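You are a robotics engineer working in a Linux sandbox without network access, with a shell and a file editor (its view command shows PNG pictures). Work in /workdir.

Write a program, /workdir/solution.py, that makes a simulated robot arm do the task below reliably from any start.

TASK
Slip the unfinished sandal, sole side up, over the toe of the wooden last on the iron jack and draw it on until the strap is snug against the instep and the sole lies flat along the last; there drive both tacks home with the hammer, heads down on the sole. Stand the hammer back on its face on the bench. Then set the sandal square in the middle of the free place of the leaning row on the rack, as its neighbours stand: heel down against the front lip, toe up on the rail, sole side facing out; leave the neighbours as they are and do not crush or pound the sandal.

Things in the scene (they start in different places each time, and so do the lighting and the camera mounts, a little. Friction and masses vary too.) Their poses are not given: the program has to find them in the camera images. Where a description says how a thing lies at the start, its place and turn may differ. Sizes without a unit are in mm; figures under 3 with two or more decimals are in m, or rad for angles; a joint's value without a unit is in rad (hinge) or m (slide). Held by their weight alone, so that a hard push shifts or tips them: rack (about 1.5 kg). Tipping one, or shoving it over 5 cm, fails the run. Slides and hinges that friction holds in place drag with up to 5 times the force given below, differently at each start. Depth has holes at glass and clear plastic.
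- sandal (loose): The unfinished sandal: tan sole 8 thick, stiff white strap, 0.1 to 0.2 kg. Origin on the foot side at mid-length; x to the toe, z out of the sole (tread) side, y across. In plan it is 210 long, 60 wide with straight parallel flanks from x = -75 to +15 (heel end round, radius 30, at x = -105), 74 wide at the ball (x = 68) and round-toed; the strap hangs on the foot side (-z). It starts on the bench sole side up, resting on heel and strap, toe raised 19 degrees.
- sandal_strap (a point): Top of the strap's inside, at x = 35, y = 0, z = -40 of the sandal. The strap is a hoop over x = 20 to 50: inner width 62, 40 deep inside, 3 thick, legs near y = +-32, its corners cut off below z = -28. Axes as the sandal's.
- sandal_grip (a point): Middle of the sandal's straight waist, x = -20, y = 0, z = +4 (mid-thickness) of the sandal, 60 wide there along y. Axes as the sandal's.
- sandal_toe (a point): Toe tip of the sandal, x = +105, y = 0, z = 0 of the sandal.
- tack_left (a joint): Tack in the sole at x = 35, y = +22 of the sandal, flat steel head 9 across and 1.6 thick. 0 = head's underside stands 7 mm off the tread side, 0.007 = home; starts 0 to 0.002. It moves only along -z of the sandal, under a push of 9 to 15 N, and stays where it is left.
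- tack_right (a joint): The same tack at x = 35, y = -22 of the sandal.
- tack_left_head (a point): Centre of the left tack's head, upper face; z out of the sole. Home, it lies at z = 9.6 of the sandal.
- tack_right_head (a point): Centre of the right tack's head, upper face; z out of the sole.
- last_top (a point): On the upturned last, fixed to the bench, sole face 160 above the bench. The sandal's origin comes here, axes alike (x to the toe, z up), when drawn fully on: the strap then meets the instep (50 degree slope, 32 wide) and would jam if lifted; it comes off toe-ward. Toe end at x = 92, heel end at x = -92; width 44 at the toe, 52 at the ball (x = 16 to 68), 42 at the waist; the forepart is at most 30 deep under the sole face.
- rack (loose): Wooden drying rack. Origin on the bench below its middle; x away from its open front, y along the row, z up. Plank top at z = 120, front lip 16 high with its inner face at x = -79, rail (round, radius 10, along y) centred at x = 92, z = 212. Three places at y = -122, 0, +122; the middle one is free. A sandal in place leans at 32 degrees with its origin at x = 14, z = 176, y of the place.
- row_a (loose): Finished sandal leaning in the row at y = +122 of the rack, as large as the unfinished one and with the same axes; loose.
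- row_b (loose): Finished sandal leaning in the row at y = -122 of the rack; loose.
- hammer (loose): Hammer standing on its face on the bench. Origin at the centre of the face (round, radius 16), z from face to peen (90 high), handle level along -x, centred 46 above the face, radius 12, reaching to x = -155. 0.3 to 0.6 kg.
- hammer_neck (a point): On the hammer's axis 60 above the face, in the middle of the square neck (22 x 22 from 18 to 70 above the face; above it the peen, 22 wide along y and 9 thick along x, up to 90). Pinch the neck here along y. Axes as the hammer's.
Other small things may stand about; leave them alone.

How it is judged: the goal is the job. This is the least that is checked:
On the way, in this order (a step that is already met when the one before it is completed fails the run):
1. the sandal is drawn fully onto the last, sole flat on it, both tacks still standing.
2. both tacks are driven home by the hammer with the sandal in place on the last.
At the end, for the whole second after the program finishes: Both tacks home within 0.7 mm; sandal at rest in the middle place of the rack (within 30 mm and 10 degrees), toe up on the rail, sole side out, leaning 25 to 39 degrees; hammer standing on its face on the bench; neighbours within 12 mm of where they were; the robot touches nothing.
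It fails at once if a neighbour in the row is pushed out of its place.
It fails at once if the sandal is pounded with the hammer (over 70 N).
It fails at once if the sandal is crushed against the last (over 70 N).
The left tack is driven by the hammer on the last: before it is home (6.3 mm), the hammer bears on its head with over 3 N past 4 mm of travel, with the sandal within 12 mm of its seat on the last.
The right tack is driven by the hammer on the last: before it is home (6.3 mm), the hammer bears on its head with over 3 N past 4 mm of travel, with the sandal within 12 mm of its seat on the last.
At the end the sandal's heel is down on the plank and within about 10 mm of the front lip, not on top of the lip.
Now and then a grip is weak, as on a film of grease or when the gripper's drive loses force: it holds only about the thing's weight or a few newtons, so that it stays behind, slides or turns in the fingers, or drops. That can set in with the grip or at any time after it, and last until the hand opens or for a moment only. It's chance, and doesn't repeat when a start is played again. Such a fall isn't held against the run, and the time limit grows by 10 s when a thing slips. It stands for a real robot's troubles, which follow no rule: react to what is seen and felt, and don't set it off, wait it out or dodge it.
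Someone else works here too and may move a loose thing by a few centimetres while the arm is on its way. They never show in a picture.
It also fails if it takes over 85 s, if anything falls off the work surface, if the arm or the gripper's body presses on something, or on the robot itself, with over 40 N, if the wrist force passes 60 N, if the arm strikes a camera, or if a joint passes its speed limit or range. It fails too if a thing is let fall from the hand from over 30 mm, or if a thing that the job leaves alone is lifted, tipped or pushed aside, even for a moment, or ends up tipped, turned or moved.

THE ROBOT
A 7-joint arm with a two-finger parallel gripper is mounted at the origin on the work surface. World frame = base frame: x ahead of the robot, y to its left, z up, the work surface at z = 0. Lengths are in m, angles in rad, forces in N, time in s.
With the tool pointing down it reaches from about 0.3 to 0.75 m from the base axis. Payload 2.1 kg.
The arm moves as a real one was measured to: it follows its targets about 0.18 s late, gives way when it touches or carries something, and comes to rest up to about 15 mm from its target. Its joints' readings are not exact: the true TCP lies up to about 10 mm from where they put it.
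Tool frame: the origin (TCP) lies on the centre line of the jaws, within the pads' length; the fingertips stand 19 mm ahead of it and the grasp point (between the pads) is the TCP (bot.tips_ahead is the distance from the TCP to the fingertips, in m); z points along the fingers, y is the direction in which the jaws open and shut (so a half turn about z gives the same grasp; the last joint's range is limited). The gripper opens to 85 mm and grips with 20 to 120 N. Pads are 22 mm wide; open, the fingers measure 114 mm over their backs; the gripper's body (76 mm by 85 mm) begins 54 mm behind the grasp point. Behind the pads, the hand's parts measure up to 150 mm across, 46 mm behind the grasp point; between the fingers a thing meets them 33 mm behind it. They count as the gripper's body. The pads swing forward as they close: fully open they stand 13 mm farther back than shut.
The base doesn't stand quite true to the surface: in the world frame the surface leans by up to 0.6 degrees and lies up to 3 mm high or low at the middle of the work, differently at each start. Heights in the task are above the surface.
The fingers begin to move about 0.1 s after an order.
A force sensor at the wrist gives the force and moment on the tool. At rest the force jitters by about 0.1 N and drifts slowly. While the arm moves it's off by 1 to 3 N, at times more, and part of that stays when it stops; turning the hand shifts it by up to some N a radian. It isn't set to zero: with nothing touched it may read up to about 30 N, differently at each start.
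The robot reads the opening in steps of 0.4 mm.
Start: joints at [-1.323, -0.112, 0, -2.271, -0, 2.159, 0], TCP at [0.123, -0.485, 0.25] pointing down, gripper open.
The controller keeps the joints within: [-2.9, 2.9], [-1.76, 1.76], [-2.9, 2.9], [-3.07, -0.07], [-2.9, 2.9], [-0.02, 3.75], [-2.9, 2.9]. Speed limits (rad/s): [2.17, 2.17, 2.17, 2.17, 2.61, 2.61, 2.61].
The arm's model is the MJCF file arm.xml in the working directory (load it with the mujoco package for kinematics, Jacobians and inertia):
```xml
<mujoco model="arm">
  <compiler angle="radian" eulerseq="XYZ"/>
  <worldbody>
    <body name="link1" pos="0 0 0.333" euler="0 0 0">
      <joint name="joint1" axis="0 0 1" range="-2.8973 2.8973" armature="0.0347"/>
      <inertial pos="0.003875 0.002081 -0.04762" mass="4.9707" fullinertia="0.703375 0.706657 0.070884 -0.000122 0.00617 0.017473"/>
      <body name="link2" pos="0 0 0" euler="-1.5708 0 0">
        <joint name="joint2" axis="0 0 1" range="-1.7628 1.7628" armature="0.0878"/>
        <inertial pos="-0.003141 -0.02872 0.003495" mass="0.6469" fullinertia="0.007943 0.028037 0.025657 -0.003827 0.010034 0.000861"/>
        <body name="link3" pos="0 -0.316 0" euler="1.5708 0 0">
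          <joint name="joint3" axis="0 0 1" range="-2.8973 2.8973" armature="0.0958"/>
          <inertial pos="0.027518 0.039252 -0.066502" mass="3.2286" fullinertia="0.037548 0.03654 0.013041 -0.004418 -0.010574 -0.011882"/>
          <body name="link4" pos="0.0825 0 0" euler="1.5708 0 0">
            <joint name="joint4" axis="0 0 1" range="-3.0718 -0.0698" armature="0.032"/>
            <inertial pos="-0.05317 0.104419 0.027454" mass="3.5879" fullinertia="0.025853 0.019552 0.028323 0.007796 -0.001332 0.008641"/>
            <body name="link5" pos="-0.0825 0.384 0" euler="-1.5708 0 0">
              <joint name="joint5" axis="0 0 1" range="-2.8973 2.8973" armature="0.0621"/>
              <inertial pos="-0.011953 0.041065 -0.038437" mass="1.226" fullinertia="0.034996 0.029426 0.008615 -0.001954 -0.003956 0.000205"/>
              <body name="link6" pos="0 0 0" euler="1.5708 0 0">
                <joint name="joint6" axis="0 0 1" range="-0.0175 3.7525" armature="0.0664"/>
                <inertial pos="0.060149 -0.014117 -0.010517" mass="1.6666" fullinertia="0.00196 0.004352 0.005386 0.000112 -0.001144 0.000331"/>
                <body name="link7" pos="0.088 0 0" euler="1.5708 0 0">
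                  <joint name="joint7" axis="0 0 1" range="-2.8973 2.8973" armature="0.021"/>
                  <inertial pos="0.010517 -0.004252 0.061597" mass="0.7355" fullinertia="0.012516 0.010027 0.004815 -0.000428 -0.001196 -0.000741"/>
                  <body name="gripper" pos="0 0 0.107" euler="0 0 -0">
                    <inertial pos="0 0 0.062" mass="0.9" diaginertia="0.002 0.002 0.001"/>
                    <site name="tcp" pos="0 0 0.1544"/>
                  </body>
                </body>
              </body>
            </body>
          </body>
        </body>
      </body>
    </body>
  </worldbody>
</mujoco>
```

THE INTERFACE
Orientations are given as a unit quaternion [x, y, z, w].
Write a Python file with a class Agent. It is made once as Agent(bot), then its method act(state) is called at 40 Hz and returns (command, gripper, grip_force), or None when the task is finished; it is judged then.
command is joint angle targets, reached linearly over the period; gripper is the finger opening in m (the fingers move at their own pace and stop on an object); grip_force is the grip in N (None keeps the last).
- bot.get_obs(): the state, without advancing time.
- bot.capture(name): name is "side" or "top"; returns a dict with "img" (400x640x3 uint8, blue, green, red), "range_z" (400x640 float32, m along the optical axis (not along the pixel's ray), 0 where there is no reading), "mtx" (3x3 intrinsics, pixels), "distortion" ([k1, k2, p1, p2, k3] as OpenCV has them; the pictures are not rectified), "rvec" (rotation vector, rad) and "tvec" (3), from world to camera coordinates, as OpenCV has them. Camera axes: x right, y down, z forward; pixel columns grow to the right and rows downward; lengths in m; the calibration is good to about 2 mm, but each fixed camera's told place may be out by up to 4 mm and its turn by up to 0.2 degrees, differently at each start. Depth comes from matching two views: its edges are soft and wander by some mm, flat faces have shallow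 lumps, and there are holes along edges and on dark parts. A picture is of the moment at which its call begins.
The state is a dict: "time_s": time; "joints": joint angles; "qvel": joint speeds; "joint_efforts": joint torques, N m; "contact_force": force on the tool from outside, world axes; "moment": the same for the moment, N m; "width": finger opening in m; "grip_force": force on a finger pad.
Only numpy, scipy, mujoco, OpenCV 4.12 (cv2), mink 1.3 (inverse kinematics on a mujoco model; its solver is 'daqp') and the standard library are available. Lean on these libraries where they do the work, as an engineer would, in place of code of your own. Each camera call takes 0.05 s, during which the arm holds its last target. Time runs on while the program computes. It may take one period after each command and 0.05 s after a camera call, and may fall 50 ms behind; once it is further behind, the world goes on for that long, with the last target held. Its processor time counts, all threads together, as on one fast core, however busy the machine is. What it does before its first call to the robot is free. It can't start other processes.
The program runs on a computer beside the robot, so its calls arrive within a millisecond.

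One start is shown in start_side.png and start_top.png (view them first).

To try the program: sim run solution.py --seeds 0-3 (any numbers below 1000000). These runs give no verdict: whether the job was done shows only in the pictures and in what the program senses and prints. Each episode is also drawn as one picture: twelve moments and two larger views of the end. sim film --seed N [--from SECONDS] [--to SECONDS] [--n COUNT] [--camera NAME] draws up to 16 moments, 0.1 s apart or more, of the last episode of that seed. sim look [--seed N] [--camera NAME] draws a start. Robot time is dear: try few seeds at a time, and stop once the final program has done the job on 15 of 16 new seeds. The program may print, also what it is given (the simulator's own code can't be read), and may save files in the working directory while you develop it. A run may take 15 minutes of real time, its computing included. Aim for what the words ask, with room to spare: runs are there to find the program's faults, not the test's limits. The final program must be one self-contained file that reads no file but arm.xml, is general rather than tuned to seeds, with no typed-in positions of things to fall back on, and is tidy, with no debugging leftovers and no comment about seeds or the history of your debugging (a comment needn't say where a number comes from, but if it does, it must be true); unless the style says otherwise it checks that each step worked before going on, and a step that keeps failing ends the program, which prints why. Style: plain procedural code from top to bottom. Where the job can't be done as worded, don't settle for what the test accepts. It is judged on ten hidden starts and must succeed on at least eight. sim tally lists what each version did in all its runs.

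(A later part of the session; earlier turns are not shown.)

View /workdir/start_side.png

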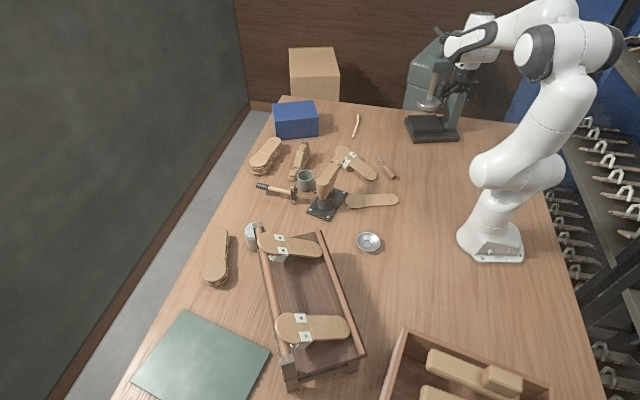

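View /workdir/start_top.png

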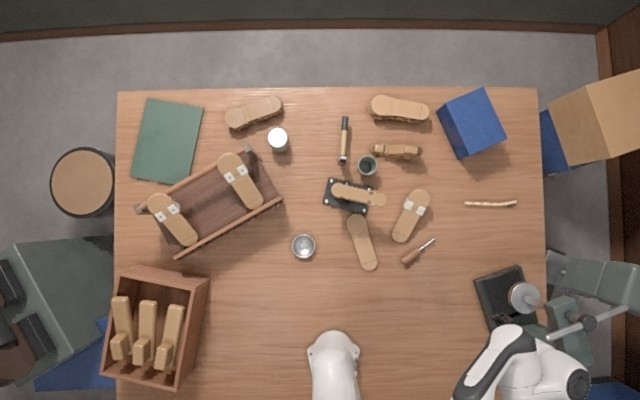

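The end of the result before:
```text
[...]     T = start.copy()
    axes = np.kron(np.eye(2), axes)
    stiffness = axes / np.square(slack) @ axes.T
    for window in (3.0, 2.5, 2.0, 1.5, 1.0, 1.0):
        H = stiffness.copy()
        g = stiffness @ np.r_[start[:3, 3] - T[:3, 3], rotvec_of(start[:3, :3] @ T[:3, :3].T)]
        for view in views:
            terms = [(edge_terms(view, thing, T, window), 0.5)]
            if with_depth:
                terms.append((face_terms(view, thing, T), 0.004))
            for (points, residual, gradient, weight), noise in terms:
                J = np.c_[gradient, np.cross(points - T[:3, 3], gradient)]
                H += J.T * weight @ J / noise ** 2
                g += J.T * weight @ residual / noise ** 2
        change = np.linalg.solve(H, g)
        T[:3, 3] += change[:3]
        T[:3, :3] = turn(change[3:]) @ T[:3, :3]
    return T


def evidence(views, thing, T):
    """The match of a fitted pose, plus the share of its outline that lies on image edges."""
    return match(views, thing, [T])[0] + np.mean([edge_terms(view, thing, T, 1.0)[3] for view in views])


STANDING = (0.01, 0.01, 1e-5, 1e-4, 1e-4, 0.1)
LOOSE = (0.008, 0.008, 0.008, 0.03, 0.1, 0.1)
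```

```bash
cd /workdir && cat > fault_tail.py <<'EOF'

_A2=Agent
def _stack(g):
    out=[]
    while g is not None and hasattr(g,'gi_code'):
        out.append(g.gi_code.co_name); g=g.gi_yieldfrom
    return out
class Agent(_A2):
    t0=None;done=False;w=None
    def act(s,st):
        out=super().act(st)
        if out is None: return out
        names=_stack(s.steps); t=st['time_s']; r=s.robot
        where,delay,length,slack=FAULT
        if s.t0 is None and all(n in names for n in where) and r.opening==0 and r.held is not None: s.t0=t+delay; s.w=st['width']
        if s.t0 is not None and not s.done and t>=s.t0:
            if r.opening>0 or t>s.t0+length: s.done=True; say(r,'FAULT off')
            else:
                if int(t*40)%8==0: say(r,f"FAULT {names[-2:]} w {st['width']*1000:.1f} g {st['grip_force']:.1f}")
                return out[0], s.w+slack, 20
        return out
EOF
mkf(){ (cat dev.py; echo "FAULT=$2"; cat fault_tail.py) > f_$1.py; }
mkf a "(('take_from_bench','move'),0,99,0.002)"
mkf b "(('slip_over_toe','move'),0.8,99,0.0004)"
mkf c "(('draw_snug',),0,99,0.001)"
mkf d "(('press_tack',),0.7,99,0.0005)"
(sim run f_a.py --seeds 20 > fa.txt &  sim run f_b.py --seeds 21 > fb.txt & sim run f_c.py --seeds 22 > fc.txt & sim run f_d.py --seeds 23 > fd.txt & wait); for f in a b c d; do echo == $f; cut -c1-170 f$f.txt; done
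```

```text
== a
seed 20: ran (58.09 s, 0.69 s of it while the program computed)
  peaks (forces smoothed over 0.04 s; joint_speed as a share of its limit): {'wrist_N': 22.7, 'joint_speed': 0.9}; upsets: ['sandal was moved 26 mm at 2.0 s']
  printed:
    log 7190
      0.0 s     . sandal 0.89
      0.0 s     . last 0.88
      0.0 s     . rack 0.87
      0.0 s     . hammer 0.61
      1.3 s     . way 15.4 0.083 [ -20.   -0.    1.    0. -120.    0.] [-7.   9.8 36. ]
      3.2 s     . again [0.27, 0.95]
      3.2 s  the sandal has been moved
      3.2 s     . way 14.9 0.083 [  -3.   -0.    1.    0. -120.    0.] [-7.   9.7 36. ]
      4.2 s     . again [0.96, 0.96]
      5.8 s     . pinched [  2.9  -1.1  -1.3   0.5 119.   -0. ]
      6.0 s  FAULT ['move', 'tick'] w 60.1 g 0.1
      6.2 s  FAULT ['move', 'tick'] w 60.8 g 0.0
      6.4 s  FAULT ['move', 'tick'] w 60.8 g 0.0
      6.6 s     . held [0.49, 0.42, 0.64] change [   1.4    2.5  -21.7  -46.3 -277.2   -0.3] least grip 0
      6.6 s  the sandal is slipping in the fingers
      6.8 s  FAULT ['move', 'tick'] w 60.8 g 0.0
      7.0 s  FAULT ['move', 'tick'] w 60.8 g 0.0
      7.2 s  FAULT ['move', 'tick'] w 60.8 g 0.0
      7.4 s  FAULT ['move', 'tick'] w 60.8 g 0.0
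      7.6 s  FAULT ['move', 'tick'] w 60.8 g 0.0
      7.8 s  FAULT ['hold', 'tick'] w 60.8 g 0.0
      8.0 s  FAULT ['move_guarded', 'tick'] w 60.8 g 0.0
      8.2 s  FAULT ['move_guarded', 'tick'] w 60.8 g 0.0
      8.4 s  FAULT ['move_guarded', 'tick'] w 60.8 g 0.0
      8.6 s  FAULT ['move_guarded', 'tick'] w 60.8 g 0.0
      8.8 s  FAULT ['feel', 'tick'] w 60.8 g 0.0
      9.0 s  FAULT ['feel', 'tick'] w 60.8 g 0.0
      9.2 s  FAULT ['feel', 'tick'] w 60.8 g 0.0
      9.3 s  FAULT off
     13.0 s     . recover {'bench': np.float64(1.6765582257726943), 'last': np.float64(0.3440035096669015), 'rack': np.float64(-0.012427249080761898)}
     13.0 s     . way 11.7 0.07 [ -35.    0.    2.    0. -120.   -0.] [-6.9  9.8 36. ]
     15.1 s     . again [1.15, 1.13]
     16.6 s     . pinched [ 34.4  -0.    1.5  -0.7 119.2  -0.2]
     17.4 s     . held [1.18, 1.03, 1.03] change [ -0.3   0.1   1.4  -3.2 -21.6  -0.3] least grip 0
     17.4 s     .   now [ 34.3  -0.1   1.8   2.8 116.2  -0.2]
     19.2 s     . held [0.89, 0.74, 0.76] change [  1.7   1.4  -2.  -11.3  -7.8   0.3] least grip 64
     19.2 s     .   now [ 36.2   0.9  -0.4  -6.9 115.9   0. ]
     21.3 s     . touch [119.9   0.   -1.   -1.2   0.1  -0.1]
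     24.7 s     . snug True [ 0.9  0.5 -0.6 -0.8  0.9  1.3]
     25.3 s     . way 16.0 0.05 [    0.      0.     68.  -3141.6     0.      0. ] [ 0.  0. 60.]
     26.8 s     . on last 1.58 [ 2.4 -1.3  0.   4.3  0.   0. ]
     26.8 s  the sandal is on the last
     26.8 s     . way 16.0 0.05 [    0.      0.     68.  -3141.6     0.      0. ] [ 0.  0. 60.]
     27.8 s     . again [0.63, 0.63, 0.29]
     27.8 s     . hammer moved 0.5 1
     29.9 s     . pinched [    0.3    -3.3   -68.9 -3145.4     0.6     0.4]
     30.5 s     . held [0.68, 0.53, 0.56] change [ 1.  -0.9 -1.9  2.2  6.6 -0.1] least grip 64
     32.4 s     . held [0.83, 0.72, 0.7] change [  0.9  -0.9  -1.2   4.2 -12.3   0. ] least grip 108
     34.8 s     . pressed travel 7.2 end -1.6 load 26.3 grip 110
     34.8 s  the left tack is home
     35.9 s     . held [1.04, 0.92, 0.91] change [  0.4  -0.2  -1.1   1.5 -18.8   0.3] least grip 108
     38.2 s     . pressed travel 7.2 end -0.2 load 26.5 grip 110
     38.2 s  the right tack is home
     40.1 s     . held [0.77, 0.63, 0.63] change [  2.5  -0.5  -1.6  -1.6 -22.1  -0.1] least grip 108
     41.4 s     . stood 1.9
     42.6 s     . again [0.6, 0.6, 0.34]
     42.6 s     . on last 1.55 [ 2.3 -1.2  0.   3.4  0.   0. ]
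     42.6 s  the hammer stands on the bench
     50.4 s     . held [1.27, 1.12, 1.12] change [  2.2  -0.4   0.7   8.1 -19.7  -0.6] least grip 64
     50.4 s     .   now [ 22.3  -0.8   2.5   8.  241.2  -3.4]
     50.4 s     . again [1.54, 1.54]
     51.4 s     . held [1.21, 1.06, 1.06] change [ -1.1  -0.4   0.6   1.6 -16.1  -1.6] least grip 64
     51.4 s     .   now [ 21.2  -0.4   2.3  10.3 235.8  -5. ]
     53.9 s     . plank True [-67.6  -0.  120.1]
     55.2 s     . lip True [-74.6  -0.1 121.2]
     56.7 s     . placed 1.63 [ 13.9   0.3 175.9   3.6 560.  -14.9]
     56.7 s  the sandal stands in the row
seed 20 drawn, picture: /workdir/pics/film_39_20.png
1 run
== b
seed 21: ran (47.53 s, 0.57 s of it while the program computed)
  peaks (forces smoothed over 0.04 s; joint_speed as a share of its limit): {'wrist_N': 23.3, 'joint_speed': 0.76}
  printed:
    log 4187
      0.0 s     . sandal 0.89
      0.0 s     . last 0.67
      0.0 s     . rack 0.85
      0.0 s     . hammer 0.64
      1.3 s     . way 15.4 0.083 [ -20.    0.    1.    0. -120.    0.] [-11.2   4.4  36. ]
      3.2 s     . again [1.23, 1.22]
      4.8 s     . pinched [ 20.9   2.2   0.6 -17.1 119.1  -3.4]
      5.6 s     . held [1.31, 1.16, 1.16] change [ -0.2   2.4   7.   -7.1 -24.9  -1.1] least grip 64
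      5.6 s     .   now [ 20.9   2.1   6.8 -12.  116.1  -4.1]
      6.4 s  FAULT ['move', 'tick'] w 58.7 g 64.4
      6.6 s  FAULT ['move', 'tick'] w 58.7 g 64.4
      6.8 s  FAULT ['move', 'tick'] w 58.7 g 64.4
      7.0 s  FAULT ['move', 'tick'] w 59.0 g 38.5
      7.2 s  FAULT ['move', 'tick'] w 59.0 g 38.5
      7.4 s  FAULT ['move', 'tick'] w 59.0 g 38.5
      7.6 s  FAULT ['move', 'tick'] w 59.0 g 38.5
      7.8 s  FAULT ['move', 'tick'] w 59.0 g 38.5
      8.0 s  FAULT ['move', 'tick'] w 59.0 g 38.5
      8.2 s  FAULT ['move', 'tick'] w 59.0 g 38.5
      8.4 s  FAULT ['hold', 'tick'] w 59.0 g 38.5
      8.5 s     . held [0.75, 0.67, 0.66] change [  5.2  -2.8   0.  -21.2  39.4  -0.2] least grip 38
      8.5 s     .   now [ 24.8  -2.8   6.9 -22.9 116.2  -4.7]
      8.6 s  FAULT ['move', 'tick'] w 59.0 g 38.5
      8.8 s  FAULT ['move', 'tick'] w 59.0 g 38.5
      9.0 s  FAULT ['move', 'tick'] w 59.0 g 38.5
      9.2 s  FAULT ['move', 'tick'] w 59.0 g 38.5
      9.4 s  FAULT ['move', 'tick'] w 59.0 g 38.5
      9.6 s  FAULT ['hold', 'tick'] w 59.0 g 38.5
      9.8 s  FAULT ['feel', 'tick'] w 59.0 g 38.5
     10.0 s  FAULT ['feel', 'tick'] w 59.0 g 38.5
     10.1 s     . touch [120.1   0.    7.2  -1.2   0.2   0.4]
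     10.2 s  FAULT ['move_guarded', 'tick'] w 59.0 g 38.5
     10.4 s  FAULT ['move_guarded', 'tick'] w 59.0 g 38.5
     10.6 s  FAULT ['move_guarded', 'tick'] w 59.0 g 38.5
     10.8 s  FAULT ['move_guarded', 'tick'] w 59.0 g 38.5
     11.0 s  FAULT ['move_guarded', 'tick'] w 59.0 g 38.5
     11.2 s  FAULT ['move_guarded', 'tick'] w 59.0 g 38.4
     11.4 s  FAULT ['move_guarded', 'tick'] w 59.0 g 38.4
     11.6 s  FAULT ['move_guarded', 'tick'] w 59.0 g 38.4
     11.8 s  FAULT ['move_guarded', 'tick'] w 59.0 g 38.4
     12.0 s  FAULT ['move_guarded', 'tick'] w 59.0 g 38.4
     12.2 s  FAULT ['feel', 'tick'] w 59.0 g 38.4
     12.4 s  FAULT ['feel', 'tick'] w 59.0 g 38.5
     12.6 s  FAULT ['feel', 'tick'] w 59.0 g 38.5
     12.8 s  FAULT ['feel', 'tick'] w 59.0 g 38.5
     13.0 s  FAULT ['feel', 'tick'] w 59.0 g 38.5
     13.2 s  FAULT ['feel', 'tick'] w 59.0 g 38.4
     13.4 s  FAULT ['feel', 'tick'] w 59.0 g 38.4
     13.6 s  FAULT ['feel', 'tick'] w 59.0 g 38.4
     13.7 s     . snug True [-1.  -0.1  7.3  0.2  1.1  0.1]
     13.8 s  FAULT off
     14.2 s     . way -9.6 0.05 [   0.     0.    68.  3141.6    0.    -0. ] [ 0.  0. 60.]
     16.1 s     . on last 1.31 [  1.1   1.1   0.  -13.1   0.   -0. ]
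     16.1 s  the sandal is on the last
     16.1 s     . way -9.6 0.05 [   0.     0.    68.  3141.6    0.    -0. ] [ 0.  0. 60.]
     17.1 s     . again [0.68, 0.68, 0.16]
     17.1 s     . hammer moved 1.5 1
     19.1 s     . pinched [    0.3    -5.7   -68.6 -3141.9     0.5     0.8]
     19.8 s     . held [0.74, 0.59, 0.59] change [-3.3  0.2 -3.3 -1.3 79.  -0. ] least grip 38
     21.8 s     . held [0.4, 0.27, 0.3] change [  5.   -2.6   2.3 -10.3 -67.6  -0.2] least grip 107
     23.7 s     . pressed travel 7.7 end -2.4 load 32.3 grip 119
     23.7 s  the left tack is home
     24.8 s     . held [0.52, 0.45, 0.35] change [-6.6  3.4 -1.1 11.8 39.3 -0.5] least grip 107
     27.1 s     . pressed travel 8.4 end -0.4 load 26.0 grip 111
     27.1 s  the right tack is home
     29.0 s     . held [0.78, 0.66, 0.65] change [ -0.8   3.   -0.    4.7 -19.8  -0. ] least grip 108
     30.3 s     . stood 2.2
     31.5 s     . again [0.62, 0.61, 0.1]
     31.5 s     . on last 0.84 [ 14.7   1.7   0.  -35.5  -0.    0. ]
     31.5 s  the hammer stands on the bench
     39.8 s     . held [1.19, 1.0, 1.03] change [ 2.9 -4.7  1.7  7.6  3.5 -1.7] least grip 64
     39.8 s     .   now [ 23.1  -4.9   4.5   9.3 251.   -2.9]
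     39.8 s     . again [1.4, 1.4]
     40.7 s     . held [1.16, 1.01, 1.01] change [ -0.6   0.4   0.6  -9.1 -19.4  -0.5] least grip 65
     40.7 s     .   now [ 22.2  -1.    4.5   2.2 244.7  -3.2]
     43.2 s     . plank True [-67.6  -0.1 119.5]
     44.6 s     . lip True [-75.   -0.  120.7]
     46.1 s     . placed 1.59 [ 14.1   0.8 175.5  -2.2 566.9 -16.3]
     46.1 s  the sandal stands in the row
seed 21 drawn, picture: /workdir/pics/film_38_21.png
1 run
== c
seed 22: ran (49.15 s, 0.53 s of it while the program computed)
  peaks (forces smoothed over 0.04 s; joint_speed as a share of its limit): {'wrist_N': 23.28, 'joint_speed': 0.76}
  printed:
    log 2769
      0.0 s     . sandal 0.91
      0.0 s     . last 0.76
      0.0 s     . rack 0.87
      0.0 s     . hammer 0.63
      1.4 s     . way 16.0 0.083 [-20.  -0.   1.   0.  -0.   0.] [-11.8  -2.4  36. ]
      3.7 s     . again [1.24, 1.24]
      5.3 s     . pinched [ 19.5   1.8  -1.8 -24.6  -1.3  -7.8]
      6.1 s     . held [1.27, 1.12, 1.11] change [ 0.6  1.   1.1 -2.2 -5.7 -3.7] least grip 64
      6.1 s     .   now [ 20.2   0.8  -1.1 -27.   -1.3 -10. ]
      9.5 s     . held [0.95, 0.8, 0.8] change [  6.1  -1.5  -2.3   7.4 -22.8  -0. ] least grip 64
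      9.5 s     .   now [ 26.7  -1.4  -3.9 -22.8  -2.  -10. ]
     11.4 s     . touch [120.1   0.2  -0.6  -0.6   0.8   1.2]
     13.6 s  FAULT ['feel', 'tick'] w 59.4 g 31.3
     13.8 s  FAULT ['feel', 'tick'] w 59.4 g 25.6
     14.0 s  FAULT ['feel', 'tick'] w 59.4 g 25.5
     14.2 s  FAULT ['feel', 'tick'] w 59.4 g 25.4
     14.4 s  FAULT ['feel', 'tick'] w 59.4 g 25.4
     14.6 s  FAULT ['feel', 'tick'] w 59.4 g 25.4
     14.8 s  FAULT ['feel', 'tick'] w 59.4 g 25.3
     14.9 s     . snug True [-0.1  0.  -0.8 -0.3  0.6  0.9]
     15.0 s  FAULT ['hold', 'tick'] w 59.4 g 25.3
     15.0 s  FAULT off
     15.4 s     . way 16.0 0.05 [  -0.     0.    68.  3141.6   -0.     0. ] [ 0.  0. 60.]
     17.5 s     . on last 1.29 [ 1.5 -0.1  0.   2.9  0.   0. ]
     17.5 s  the sandal is on the last
     17.5 s     . way 16.0 0.05 [  -0.     0.    68.  3141.6   -0.     0. ] [ 0.  0. 60.]
     18.5 s     . again [0.61, 0.6, 0.25]
     18.5 s     . hammer moved 1.2 5
     20.5 s     . pinched [    0.6    -5.9   -68.8 -3139.6     0.1     1.5]
     21.2 s     . held [0.57, 0.42, 0.44] change [-0.4 -0.8  1.2  5.7 10.   0.1] least grip 25
     23.0 s     . held [0.53, 0.45, 0.36] change [-0.3 -0.5  0.7  2.5  3.8 -0. ] least grip 107
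     25.3 s     . pressed travel 7.2 end -1.5 load 26.3 grip 110
     25.3 s  the left tack is home
     26.4 s     . held [0.74, 0.51, 0.62] change [-0.3  0.1 -0.4  2.1  4.6  0.2] least grip 107
     28.7 s     . pressed travel 7.6 end -0.3 load 26.4 grip 110
     28.7 s  the right tack is home
     30.5 s     . held [0.64, 0.52, 0.53] change [-0.3 -0.6 -1.3  5.8 -0.7  0.2] least grip 107
     31.8 s     . stood 1.8
     33.0 s     . again [0.59, 0.59, 0.21]
     33.0 s     . on last 1.15 [ 1.7 -0.3  0.   3.6  0.   0. ]
     33.0 s  the hammer stands on the bench
     41.5 s     . held [1.17, 1.02, 1.03] change [ 2.4 -1.8  2.  -3.2 -6.8 -0.6] least grip 64
     41.5 s     .   now [ 21.8  -2.5   3.8  -1.  247.   -3.2]
     41.5 s     . again [1.51, 1.51]
     42.5 s     . held [1.18, 1.03, 1.03] change [ -1.   -0.2   0.4   8.7 -18.4   0.4] least grip 64
     42.5 s     .   now [ 20.5  -0.9   3.4   8.9 243.5  -3.3]
     44.9 s     . plank True [-68.    0.  119.1]
     46.2 s     . lip True [-74.9   0.1 120.1]
     47.8 s     . placed 1.56 [ 14.2   0.4 175.9   8.3 564.1 -10. ]
     47.8 s  the sandal stands in the row
seed 22 drawn, picture: /workdir/pics/film_40_22.png
1 run
== d
seed 23: ran (52.55 s, 1.05 s of it while the program computed)
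  peaks (forces smoothed over 0.04 s; joint_speed as a share of its limit): {'wrist_N': 22.12, 'joint_speed': 0.75}; upsets: ['sandal was moved 27 mm at 2.3 s']
  printed:
    log 8760
      0.0 s     . sandal 0.89
      0.0 s     . last 0.83
      0.0 s     . rack 0.89
      0.0 s     . hammer 0.66
      1.5 s     . way 15.2 0.083 [-48.   0.   5.   0.  -0.  -0.] [-12.  -0.  36.]
      3.5 s     . again [0.41, 1.31]
      3.5 s  the sandal has been moved
      3.5 s     . way 13.4 0.083 [ -58.    0.    7.    0. -300.   -0.] [-12.  -0.  36.]
      4.9 s     . again [1.18, 1.18]
      6.5 s     . pinched [ 57.5  -2.2   9.7  24.5 299.2   1.1]
      7.3 s     . held [1.34, 1.19, 1.19] change [  0.1  -0.5  -1.   -8.2 -30.   -0.7] least grip 64
      7.3 s     .   now [ 58.3  -0.6   6.5  32.3 293.9   0.3]
     10.4 s     . held [0.9, 0.75, 0.74] change [ -1.    0.4   4.5  14.2 -20.   -0.4] least grip 64
     10.4 s     .   now [ 58.6   2.1  11.7  45.4 293.8  -0.1]
     12.2 s     . touch [120.2  -0.1   3.5  -0.9  -0.   -1.1]
     15.8 s     . snug True [-2.1 -0.1  3.7 -0.4  1.3  1.7]
     16.4 s     . way 16.0 0.05 [   -0.     -0.     68.  -3141.6    -0.      0. ] [ 0.  0. 60.]
     19.3 s     . on last 1.56 [ 1.3 -0.5 -0.  -4.9  0.   0. ]
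     19.3 s  the sandal is on the last
     19.3 s     . way 16.0 0.05 [   -0.     -0.     68.  -3141.6    -0.      0. ] [ 0.  0. 60.]
     20.3 s     . again [0.72, 0.59, 0.28]
     20.3 s     . hammer moved 0.3 1
     22.4 s     . pinched [   -0.     -0.6   -68.7 -3150.8     0.3    -0.2]
     23.1 s     . held [0.99, 0.83, 0.86] change [-0.2 -0.5 -1.5 -0.1  8.   0.2] least grip 64
     25.1 s     . held [1.1, 0.88, 0.95] change [-0.8 -1.2 -2.5  1.4  9.2  0.3] least grip 108
     26.0 s  FAULT ['press_tack', 'tick'] w 20.5 g 108.3
     26.2 s  FAULT ['press_tack', 'tick'] w 21.2 g 56.1
     26.4 s  FAULT ['press_tack', 'tick'] w 21.2 g 56.5
     26.6 s  FAULT ['press_tack', 'tick'] w 21.2 g 56.9
     26.8 s  FAULT ['press_tack', 'tick'] w 21.2 g 57.0
     27.0 s  FAULT ['press_tack', 'tick'] w 21.2 g 57.4
     27.2 s  FAULT ['press_tack', 'tick'] w 21.2 g 57.8
     27.4 s  FAULT ['press_tack', 'tick'] w 21.2 g 58.1
     27.5 s     . pressed travel 6.8 end -1.4 load 26.1 grip 58
     27.5 s  the left tack is home
     27.6 s  FAULT ['move', 'tick'] w 21.2 g 55.2
     27.8 s  FAULT ['move', 'tick'] w 21.2 g 55.1
     28.0 s  FAULT ['move', 'tick'] w 21.2 g 55.1
     28.2 s  FAULT ['move', 'tick'] w 21.2 g 55.2
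     28.4 s  FAULT ['hold', 'tick'] w 21.2 g 55.1
     28.6 s     . held [1.16, 0.9, 1.01] change [-0.7 -1.  -3.2  5.7  8.3  0.1] least grip 55
     28.8 s  FAULT ['press_tack', 'tick'] w 21.2 g 55.1
     29.0 s  FAULT ['press_tack', 'tick'] w 21.2 g 55.1
     29.2 s  FAULT ['press_tack', 'tick'] w 21.2 g 55.1
     29.4 s  FAULT ['press_tack', 'tick'] w 21.2 g 55.5
     29.6 s  FAULT ['press_tack', 'tick'] w 21.2 g 55.9
     29.8 s  FAULT ['press_tack', 'tick'] w 21.2 g 56.3
     30.0 s  FAULT ['press_tack', 'tick'] w 21.2 g 56.6
     30.2 s  FAULT ['press_tack', 'tick'] w 21.2 g 56.8
     30.4 s  FAULT ['press_tack', 'tick'] w 21.2 g 57.6
     30.6 s  FAULT ['press_tack', 'tick'] w 21.2 g 57.9
     30.8 s  FAULT ['press_tack', 'tick'] w 21.2 g 58.2
     30.9 s     . pressed travel 6.4 end -0.2 load 26.4 grip 58
     30.9 s  the right tack is home
     31.0 s  FAULT ['move', 'tick'] w 21.2 g 55.1
     31.2 s  FAULT ['move', 'tick'] w 21.2 g 55.1
     31.4 s  FAULT ['move', 'tick'] w 21.2 g 55.1
     31.6 s  FAULT ['move', 'tick'] w 21.2 g 55.1
     31.8 s  FAULT ['move', 'tick'] w 21.2 g 55.1
     32.0 s  FAULT ['move', 'tick'] w 21.2 g 55.1
     32.2 s  FAULT ['move', 'tick'] w 21.2 g 55.1
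     32.4 s  FAULT ['move', 'tick'] w 21.2 g 55.1
     32.6 s  FAULT ['hold', 'tick'] w 21.2 g 55.1
     32.8 s     . held [1.09, 0.95, 0.97] change [ 0.3 -0.3 -2.8 -2.6 -2.1  0.2] least grip 55
     33.0 s  FAULT ['move_guarded', 'tick'] w 21.2 g 55.1
     33.2 s  FAULT ['move_guarded', 'tick'] w 21.2 g 55.1
     33.4 s  FAULT ['move_guarded', 'tick'] w 21.2 g 55.1
     33.6 s  FAULT ['move_guarded', 'tick'] w 21.2 g 55.1
     33.8 s  FAULT ['feel', 'tick'] w 21.2 g 55.1
     34.0 s  FAULT ['feel', 'tick'] w 21.2 g 55.1
     34.2 s  FAULT ['feel', 'tick'] w 21.2 g 55.1
     34.2 s     . stood 1.5
     34.2 s  FAULT off
     35.4 s     . again [0.73, 0.74, 0.36]
     35.4 s     . on last 1.18 [ 1.4 -0.6 -0.  -7.1  0.   0. ]
     35.4 s  the hammer stands on the bench
     44.9 s     . held [1.17, 1.03, 1.02] change [  1.7   1.2   1.8  -6.7 -20.6   0.7] least grip 55
     44.9 s     .   now [ 21.7   0.6   3.9  -0.6 244.9  -1.4]
     44.9 s     . again [1.51, 1.51]
     45.9 s     . held [1.17, 1.01, 1.02] change [ -1.2  -0.2   0.4  -3.7 -17.9   1.7] least grip 65
     45.9 s     .   now [ 20.8  -0.3   3.4   3.9 241.   -1.4]
     48.2 s     . plank True [-67.5  -0.1 120.6]
     49.6 s     . lip True [-74.7  -0.2 121.7]
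     51.1 s     . placed 1.56 [ 14.2   0.  176.9  -3.9 558.2   1.6]
     51.1 s  the sandal stands in the row
seed 23 drawn, picture: /workdir/pics/film_41_23.png
1 run
```

```bash
cd /workdir && sim film --seed 21 --from 16 --to 31.5 --n 16; python pl.py 4187 16 32; cat ov.py | head -50
```

```text
picture: /workdir/pics/part_2_21.png
import sys
from lib import load,up
from solution import *
HAMMER_GRASP=pose(z=.068,yaw=np.pi)
SANDAL_GRASP=pose(x=-.02,z=.001)
def views(C,i):
    return [make_view([c[1]],c[4]['levels'][c[0]]) for c in C[i:i+2]]
def crop(c,v,p,draw=(),h=50,s=4):
    u,w,_=project(v,np.array([p],float));u,w=int(u[0]),int(w[0]);im=cv2.copyMakeBorder(c[1]['img'],200,200,200,200,0)[w+200-h:w+200+h,u+200-h:u+200+h]
    im=cv2.resize(cv2.convertScaleAbs(im,alpha=130/np.median(c[1]['img'][150:330,200:460])),None,fx=s,fy=s,interpolation=cv2.INTER_CUBIC)
    for P,col in draw:
        for a,b in zip(*project(v,P)[:2]): cv2.circle(im,(int((a-u+h+.5)*s),int((b-w+h+.5)*s)),1,col,-1)
    cv2.putText(im,'%.1f'%c[2]['time_s'],(4,16),0,.6,(0,255,255),2);return im
def sheet(r,n=2,fn='pics/s.png'):
    while len(r)%n: r.append(r[0]*0)
    cv2.imwrite(fn,np.vstack([np.hstack(r[i:i+n]) for i in range(0,len(r),n)]))
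class B:
    def get_obs(s): return dict(joints=np.array([-1.323,-.112,0,-2.271,0,2.159,0]),contact_force=np.zeros(3))
R=make_robot(B())
def at(c): R.base=c[3];R.state=c[2];return hand(R)
if __name__=='__main__':
    T,C,S=load(sys.argv[1]);a,b=(float(sys.argv[2]),float(sys.argv[3])) if len(sys.argv)>2 else(0,99);r=[]
    for i in range(4,len(C)-1,2):
        if not a<=C[i][2]['time_s']<=b: continue
        V=views(C,i);H=at(C[i]);r.append(np.hstack([crop(C[i+k],V[k],H[:3,3],[(H[None,:3,3],(0,0,255))],h=55,s=3) for k in(0,1)]))
    sheet(r,3 if len(r)>8 else 2)
```

View /workdir/pics/part_2_21.png

View /workdir/pics/t.png

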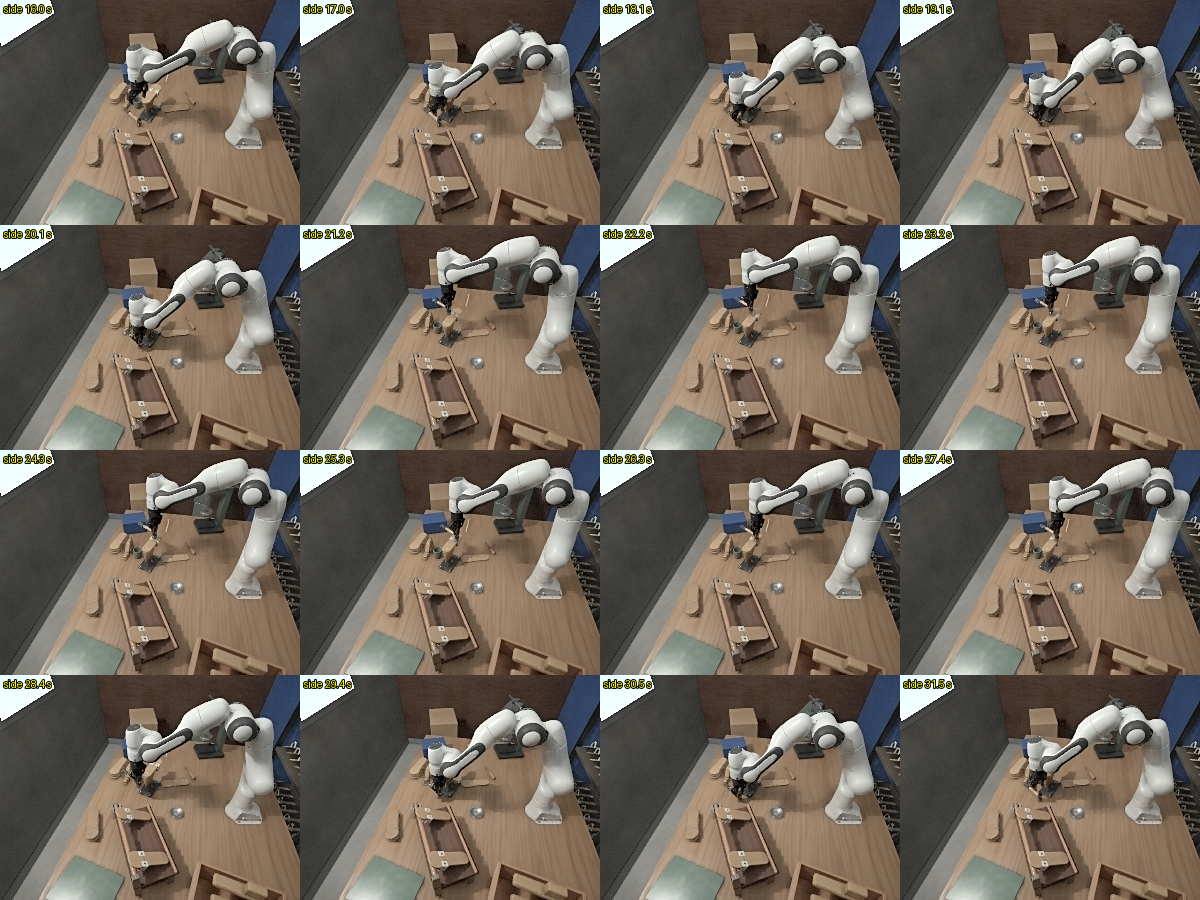

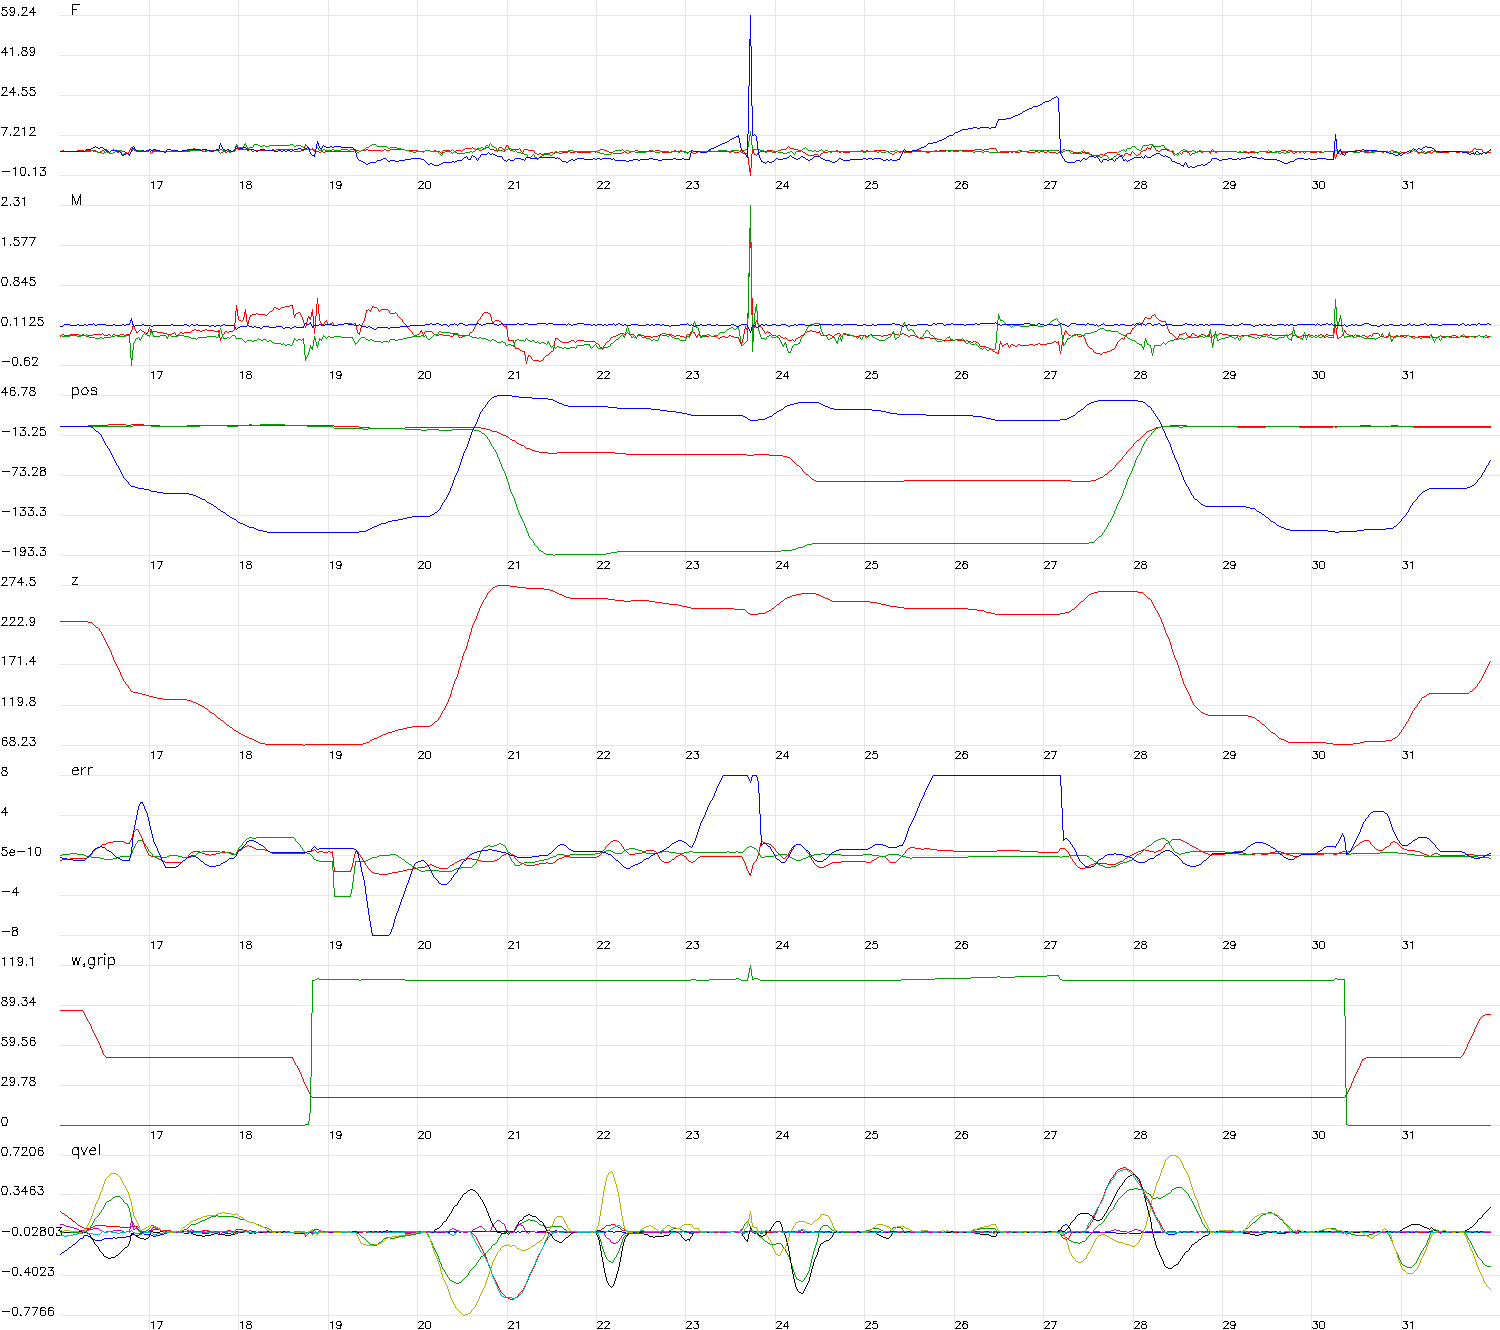

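```bash
cd /workdir && cat > t1.py <<'EOF'
from ov import *
T,C,S=load(sys.argv[1]);r=[]
for i in range(4,len(C)-1,2):
    t=C[i][2]['time_s']
    if not float(sys.argv[2])<=t<=float(sys.argv[3]): continue
    V=views(C,i);H=at(C[i]);L=C[i][4]['last']
    p=H[:3,3] if len(sys.argv)>4 else apply(L,np.array([.035,0,.02]))
    r.append(np.hstack([crop(C[i+k],V[k],p,[(H[None,:3,3],(0,0,255))],h=60,s=3) for k in(0,1)]))
sheet(r,2)
EOF
python t1.py 4187 16 32; python - <<'EOF'
import sys; sys.path.insert(0,'/workdir')
from lib import *
import numpy as np
T,C,S=load('4187')
np.set_printoptions(precision=1,suppress=True)
for x in T:
    st=x[0]
    if 22.9<st['time_s']<23.95: print(round(st['time_s'],3),np.array(st['contact_force'])-T[0][0]['contact_force'],x[2][:3,3]*1000,np.array(st['moment'])*10)
k=C[8][4]
from solution import *
print(coordinates(k['last'])*1000,coordinates(k['hammer'])*1000,coordinates(inv(k['last'])@k['hammer'])*1000)
EOF
```

View /workdir/pics/s.png

```text
22.917 [-0.6  0.1 -3.5] [ 593.5 -161.7  248.3] [-0.7 -1.4  1.1]
22.942 [-0.   0.2 -3.4] [ 593.6 -161.7  247.8] [-1.  -1.8  1.2]
22.967 [-0.2  0.2 -3.3] [ 593.5 -161.6  247.2] [-1.  -1.8  1.2]
22.992 [-0.2 -0.1 -3.7] [ 593.3 -161.6  246.5] [-1.1 -1.7  1.2]
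23.017 [-1.2  0.1 -3.5] [ 593.1 -161.5  245.7] [-0.6 -1.   1.4]
23.042 [-0.6  0.2 -3.6] [ 592.9 -161.5  245. ] [-0.8 -1.2  1. ]
23.067 [-1.1  0.9  0.5] [ 592.7 -161.5  244.4] [ 0.  -0.2  1.2]
23.092 [-1.3  0.5 -0. ] [ 592.9 -161.5  244.3] [-0.3  1.8  0.9]
23.117 [-0.9  0.3 -0. ] [ 593.1 -161.5  244.3] [-1.1  0.7  1. ]
23.142 [-0.5  0.5 -0.2] [ 593.3 -161.6  244.4] [-0.7  0.4  1. ]
23.167 [-0.4  0.3 -0.6] [ 593.4 -161.6  244.5] [-0.9 -1.1  1.2]
23.192 [-0.3  0.5 -0.4] [ 593.4 -161.6  244.4] [-0.9 -1.   1.1]
23.217 [-0.6  0.5 -0.3] [ 593.4 -161.6  244.4] [-0.9 -0.9  1.1]
23.242 [-0.6  0.5  0.1] [ 593.4 -161.6  244.4] [-1.  -0.7  1.3]
23.267 [-0.5  0.6  0.8] [ 593.4 -161.6  244.3] [-0.8 -0.9  1.2]
23.292 [-0.5  0.3  1.4] [ 593.4 -161.6  244.2] [-1.  -0.9  1.1]
23.317 [-0.6  0.5  1.7] [ 593.3 -161.6  244.1] [-1.1 -0.7  1.1]
23.342 [-0.5  0.4  2.3] [ 593.4 -161.5  244.1] [-0.9 -0.8  1.2]
23.367 [-0.4  0.6  2.6] [ 593.3 -161.5  244. ] [-1.3 -0.6  1.1]
23.392 [-0.6  0.6  2.9] [ 593.4 -161.5  243.9] [-1.2 -0.3  1. ]
23.417 [-0.4  0.6  3.4] [ 593.4 -161.5  243.9] [-1.  -0.2  1. ]
23.442 [-0.4  0.8  4. ] [ 593.4 -161.5  243.8] [-1.1 -0.1  1. ]
23.467 [-0.3  0.5  4.3] [ 593.4 -161.5  243.7] [-1.2  0.3  1. ]
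23.492 [-0.8  0.5  4.8] [ 593.4 -161.5  243.6] [-0.9  0.5  1.1]
23.517 [-0.6  0.6  5.4] [ 593.4 -161.6  243.6] [-1.   0.6  1.3]
23.542 [-0.8  0.7  6. ] [ 593.4 -161.5  243.5] [-1.2  0.3  1.1]
23.567 [-0.8  0.8  6.2] [ 593.4 -161.5  243.4] [-1.2  0.5  0.9]
23.592 [-0.7  0.8  6.7] [ 593.4 -161.5  243.4] [-1.1  0.9  0.9]
23.617 [ 0.2 -0.1  0.5] [ 593.4 -161.5  243.3] [-2.7 -2.7  1.2]
23.642 [-0.6  0.6 -0.9] [ 593.1 -161.5  242.6] [-1.  -2.4  1.2]
23.667 [-1.3  1.2 -1.2] [ 592.6 -161.3  241.1] [ 0.9 -2.1  1.2]
23.692 [-1.5  0.6 -2.6] [ 592.  -161.1  239. ] [-0.1 -1.8  1.1]
23.717 [-10.7   9.   59.1] [ 591.5 -161.   236.6] [19.8 23.1 -0.2]
23.742 [1.1 1.  6.7] [ 592.4 -161.1  236.9] [ 1.5 -3.8  1.1]
23.767 [-1.6  1.3  7.2] [ 592.8 -161.2  236.9] [0.7 2.9 1.1]
23.792 [-2.1  1.4  6.6] [ 593.  -161.2  236.9] [2.  5.  0.6]
23.817 [-0.8  1.2 -0.9] [ 593.  -161.3  237.3] [1.1 0.2 0.9]
23.842 [-0.5  1.  -4.2] [ 592.9 -161.2  237.7] [ 0.7 -1.4  1.2]
23.867 [-0.5  0.9 -4.8] [ 592.8 -161.2  238.3] [ 0.1 -1.3  1. ]
23.892 [-0.5  0.1 -5.3] [ 592.7 -161.2  239.2] [-0.4 -1.5  1.2]
23.917 [-0.2  0.2 -4.5] [ 592.6 -161.1  240.4] [-0.1 -1.   1.1]
23.942 [-0.2  0.2 -5. ] [ 592.5 -161.1  242. ] [-0.4 -0.8  1. ]
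[  582.1  -124.8   160.  -1863.     -0.     -0. ] [ 636.4   26.4    0.  2525.3   -0.     0. ] [-160.4    8.4 -160.  4388.4   -0.     0. ]
```

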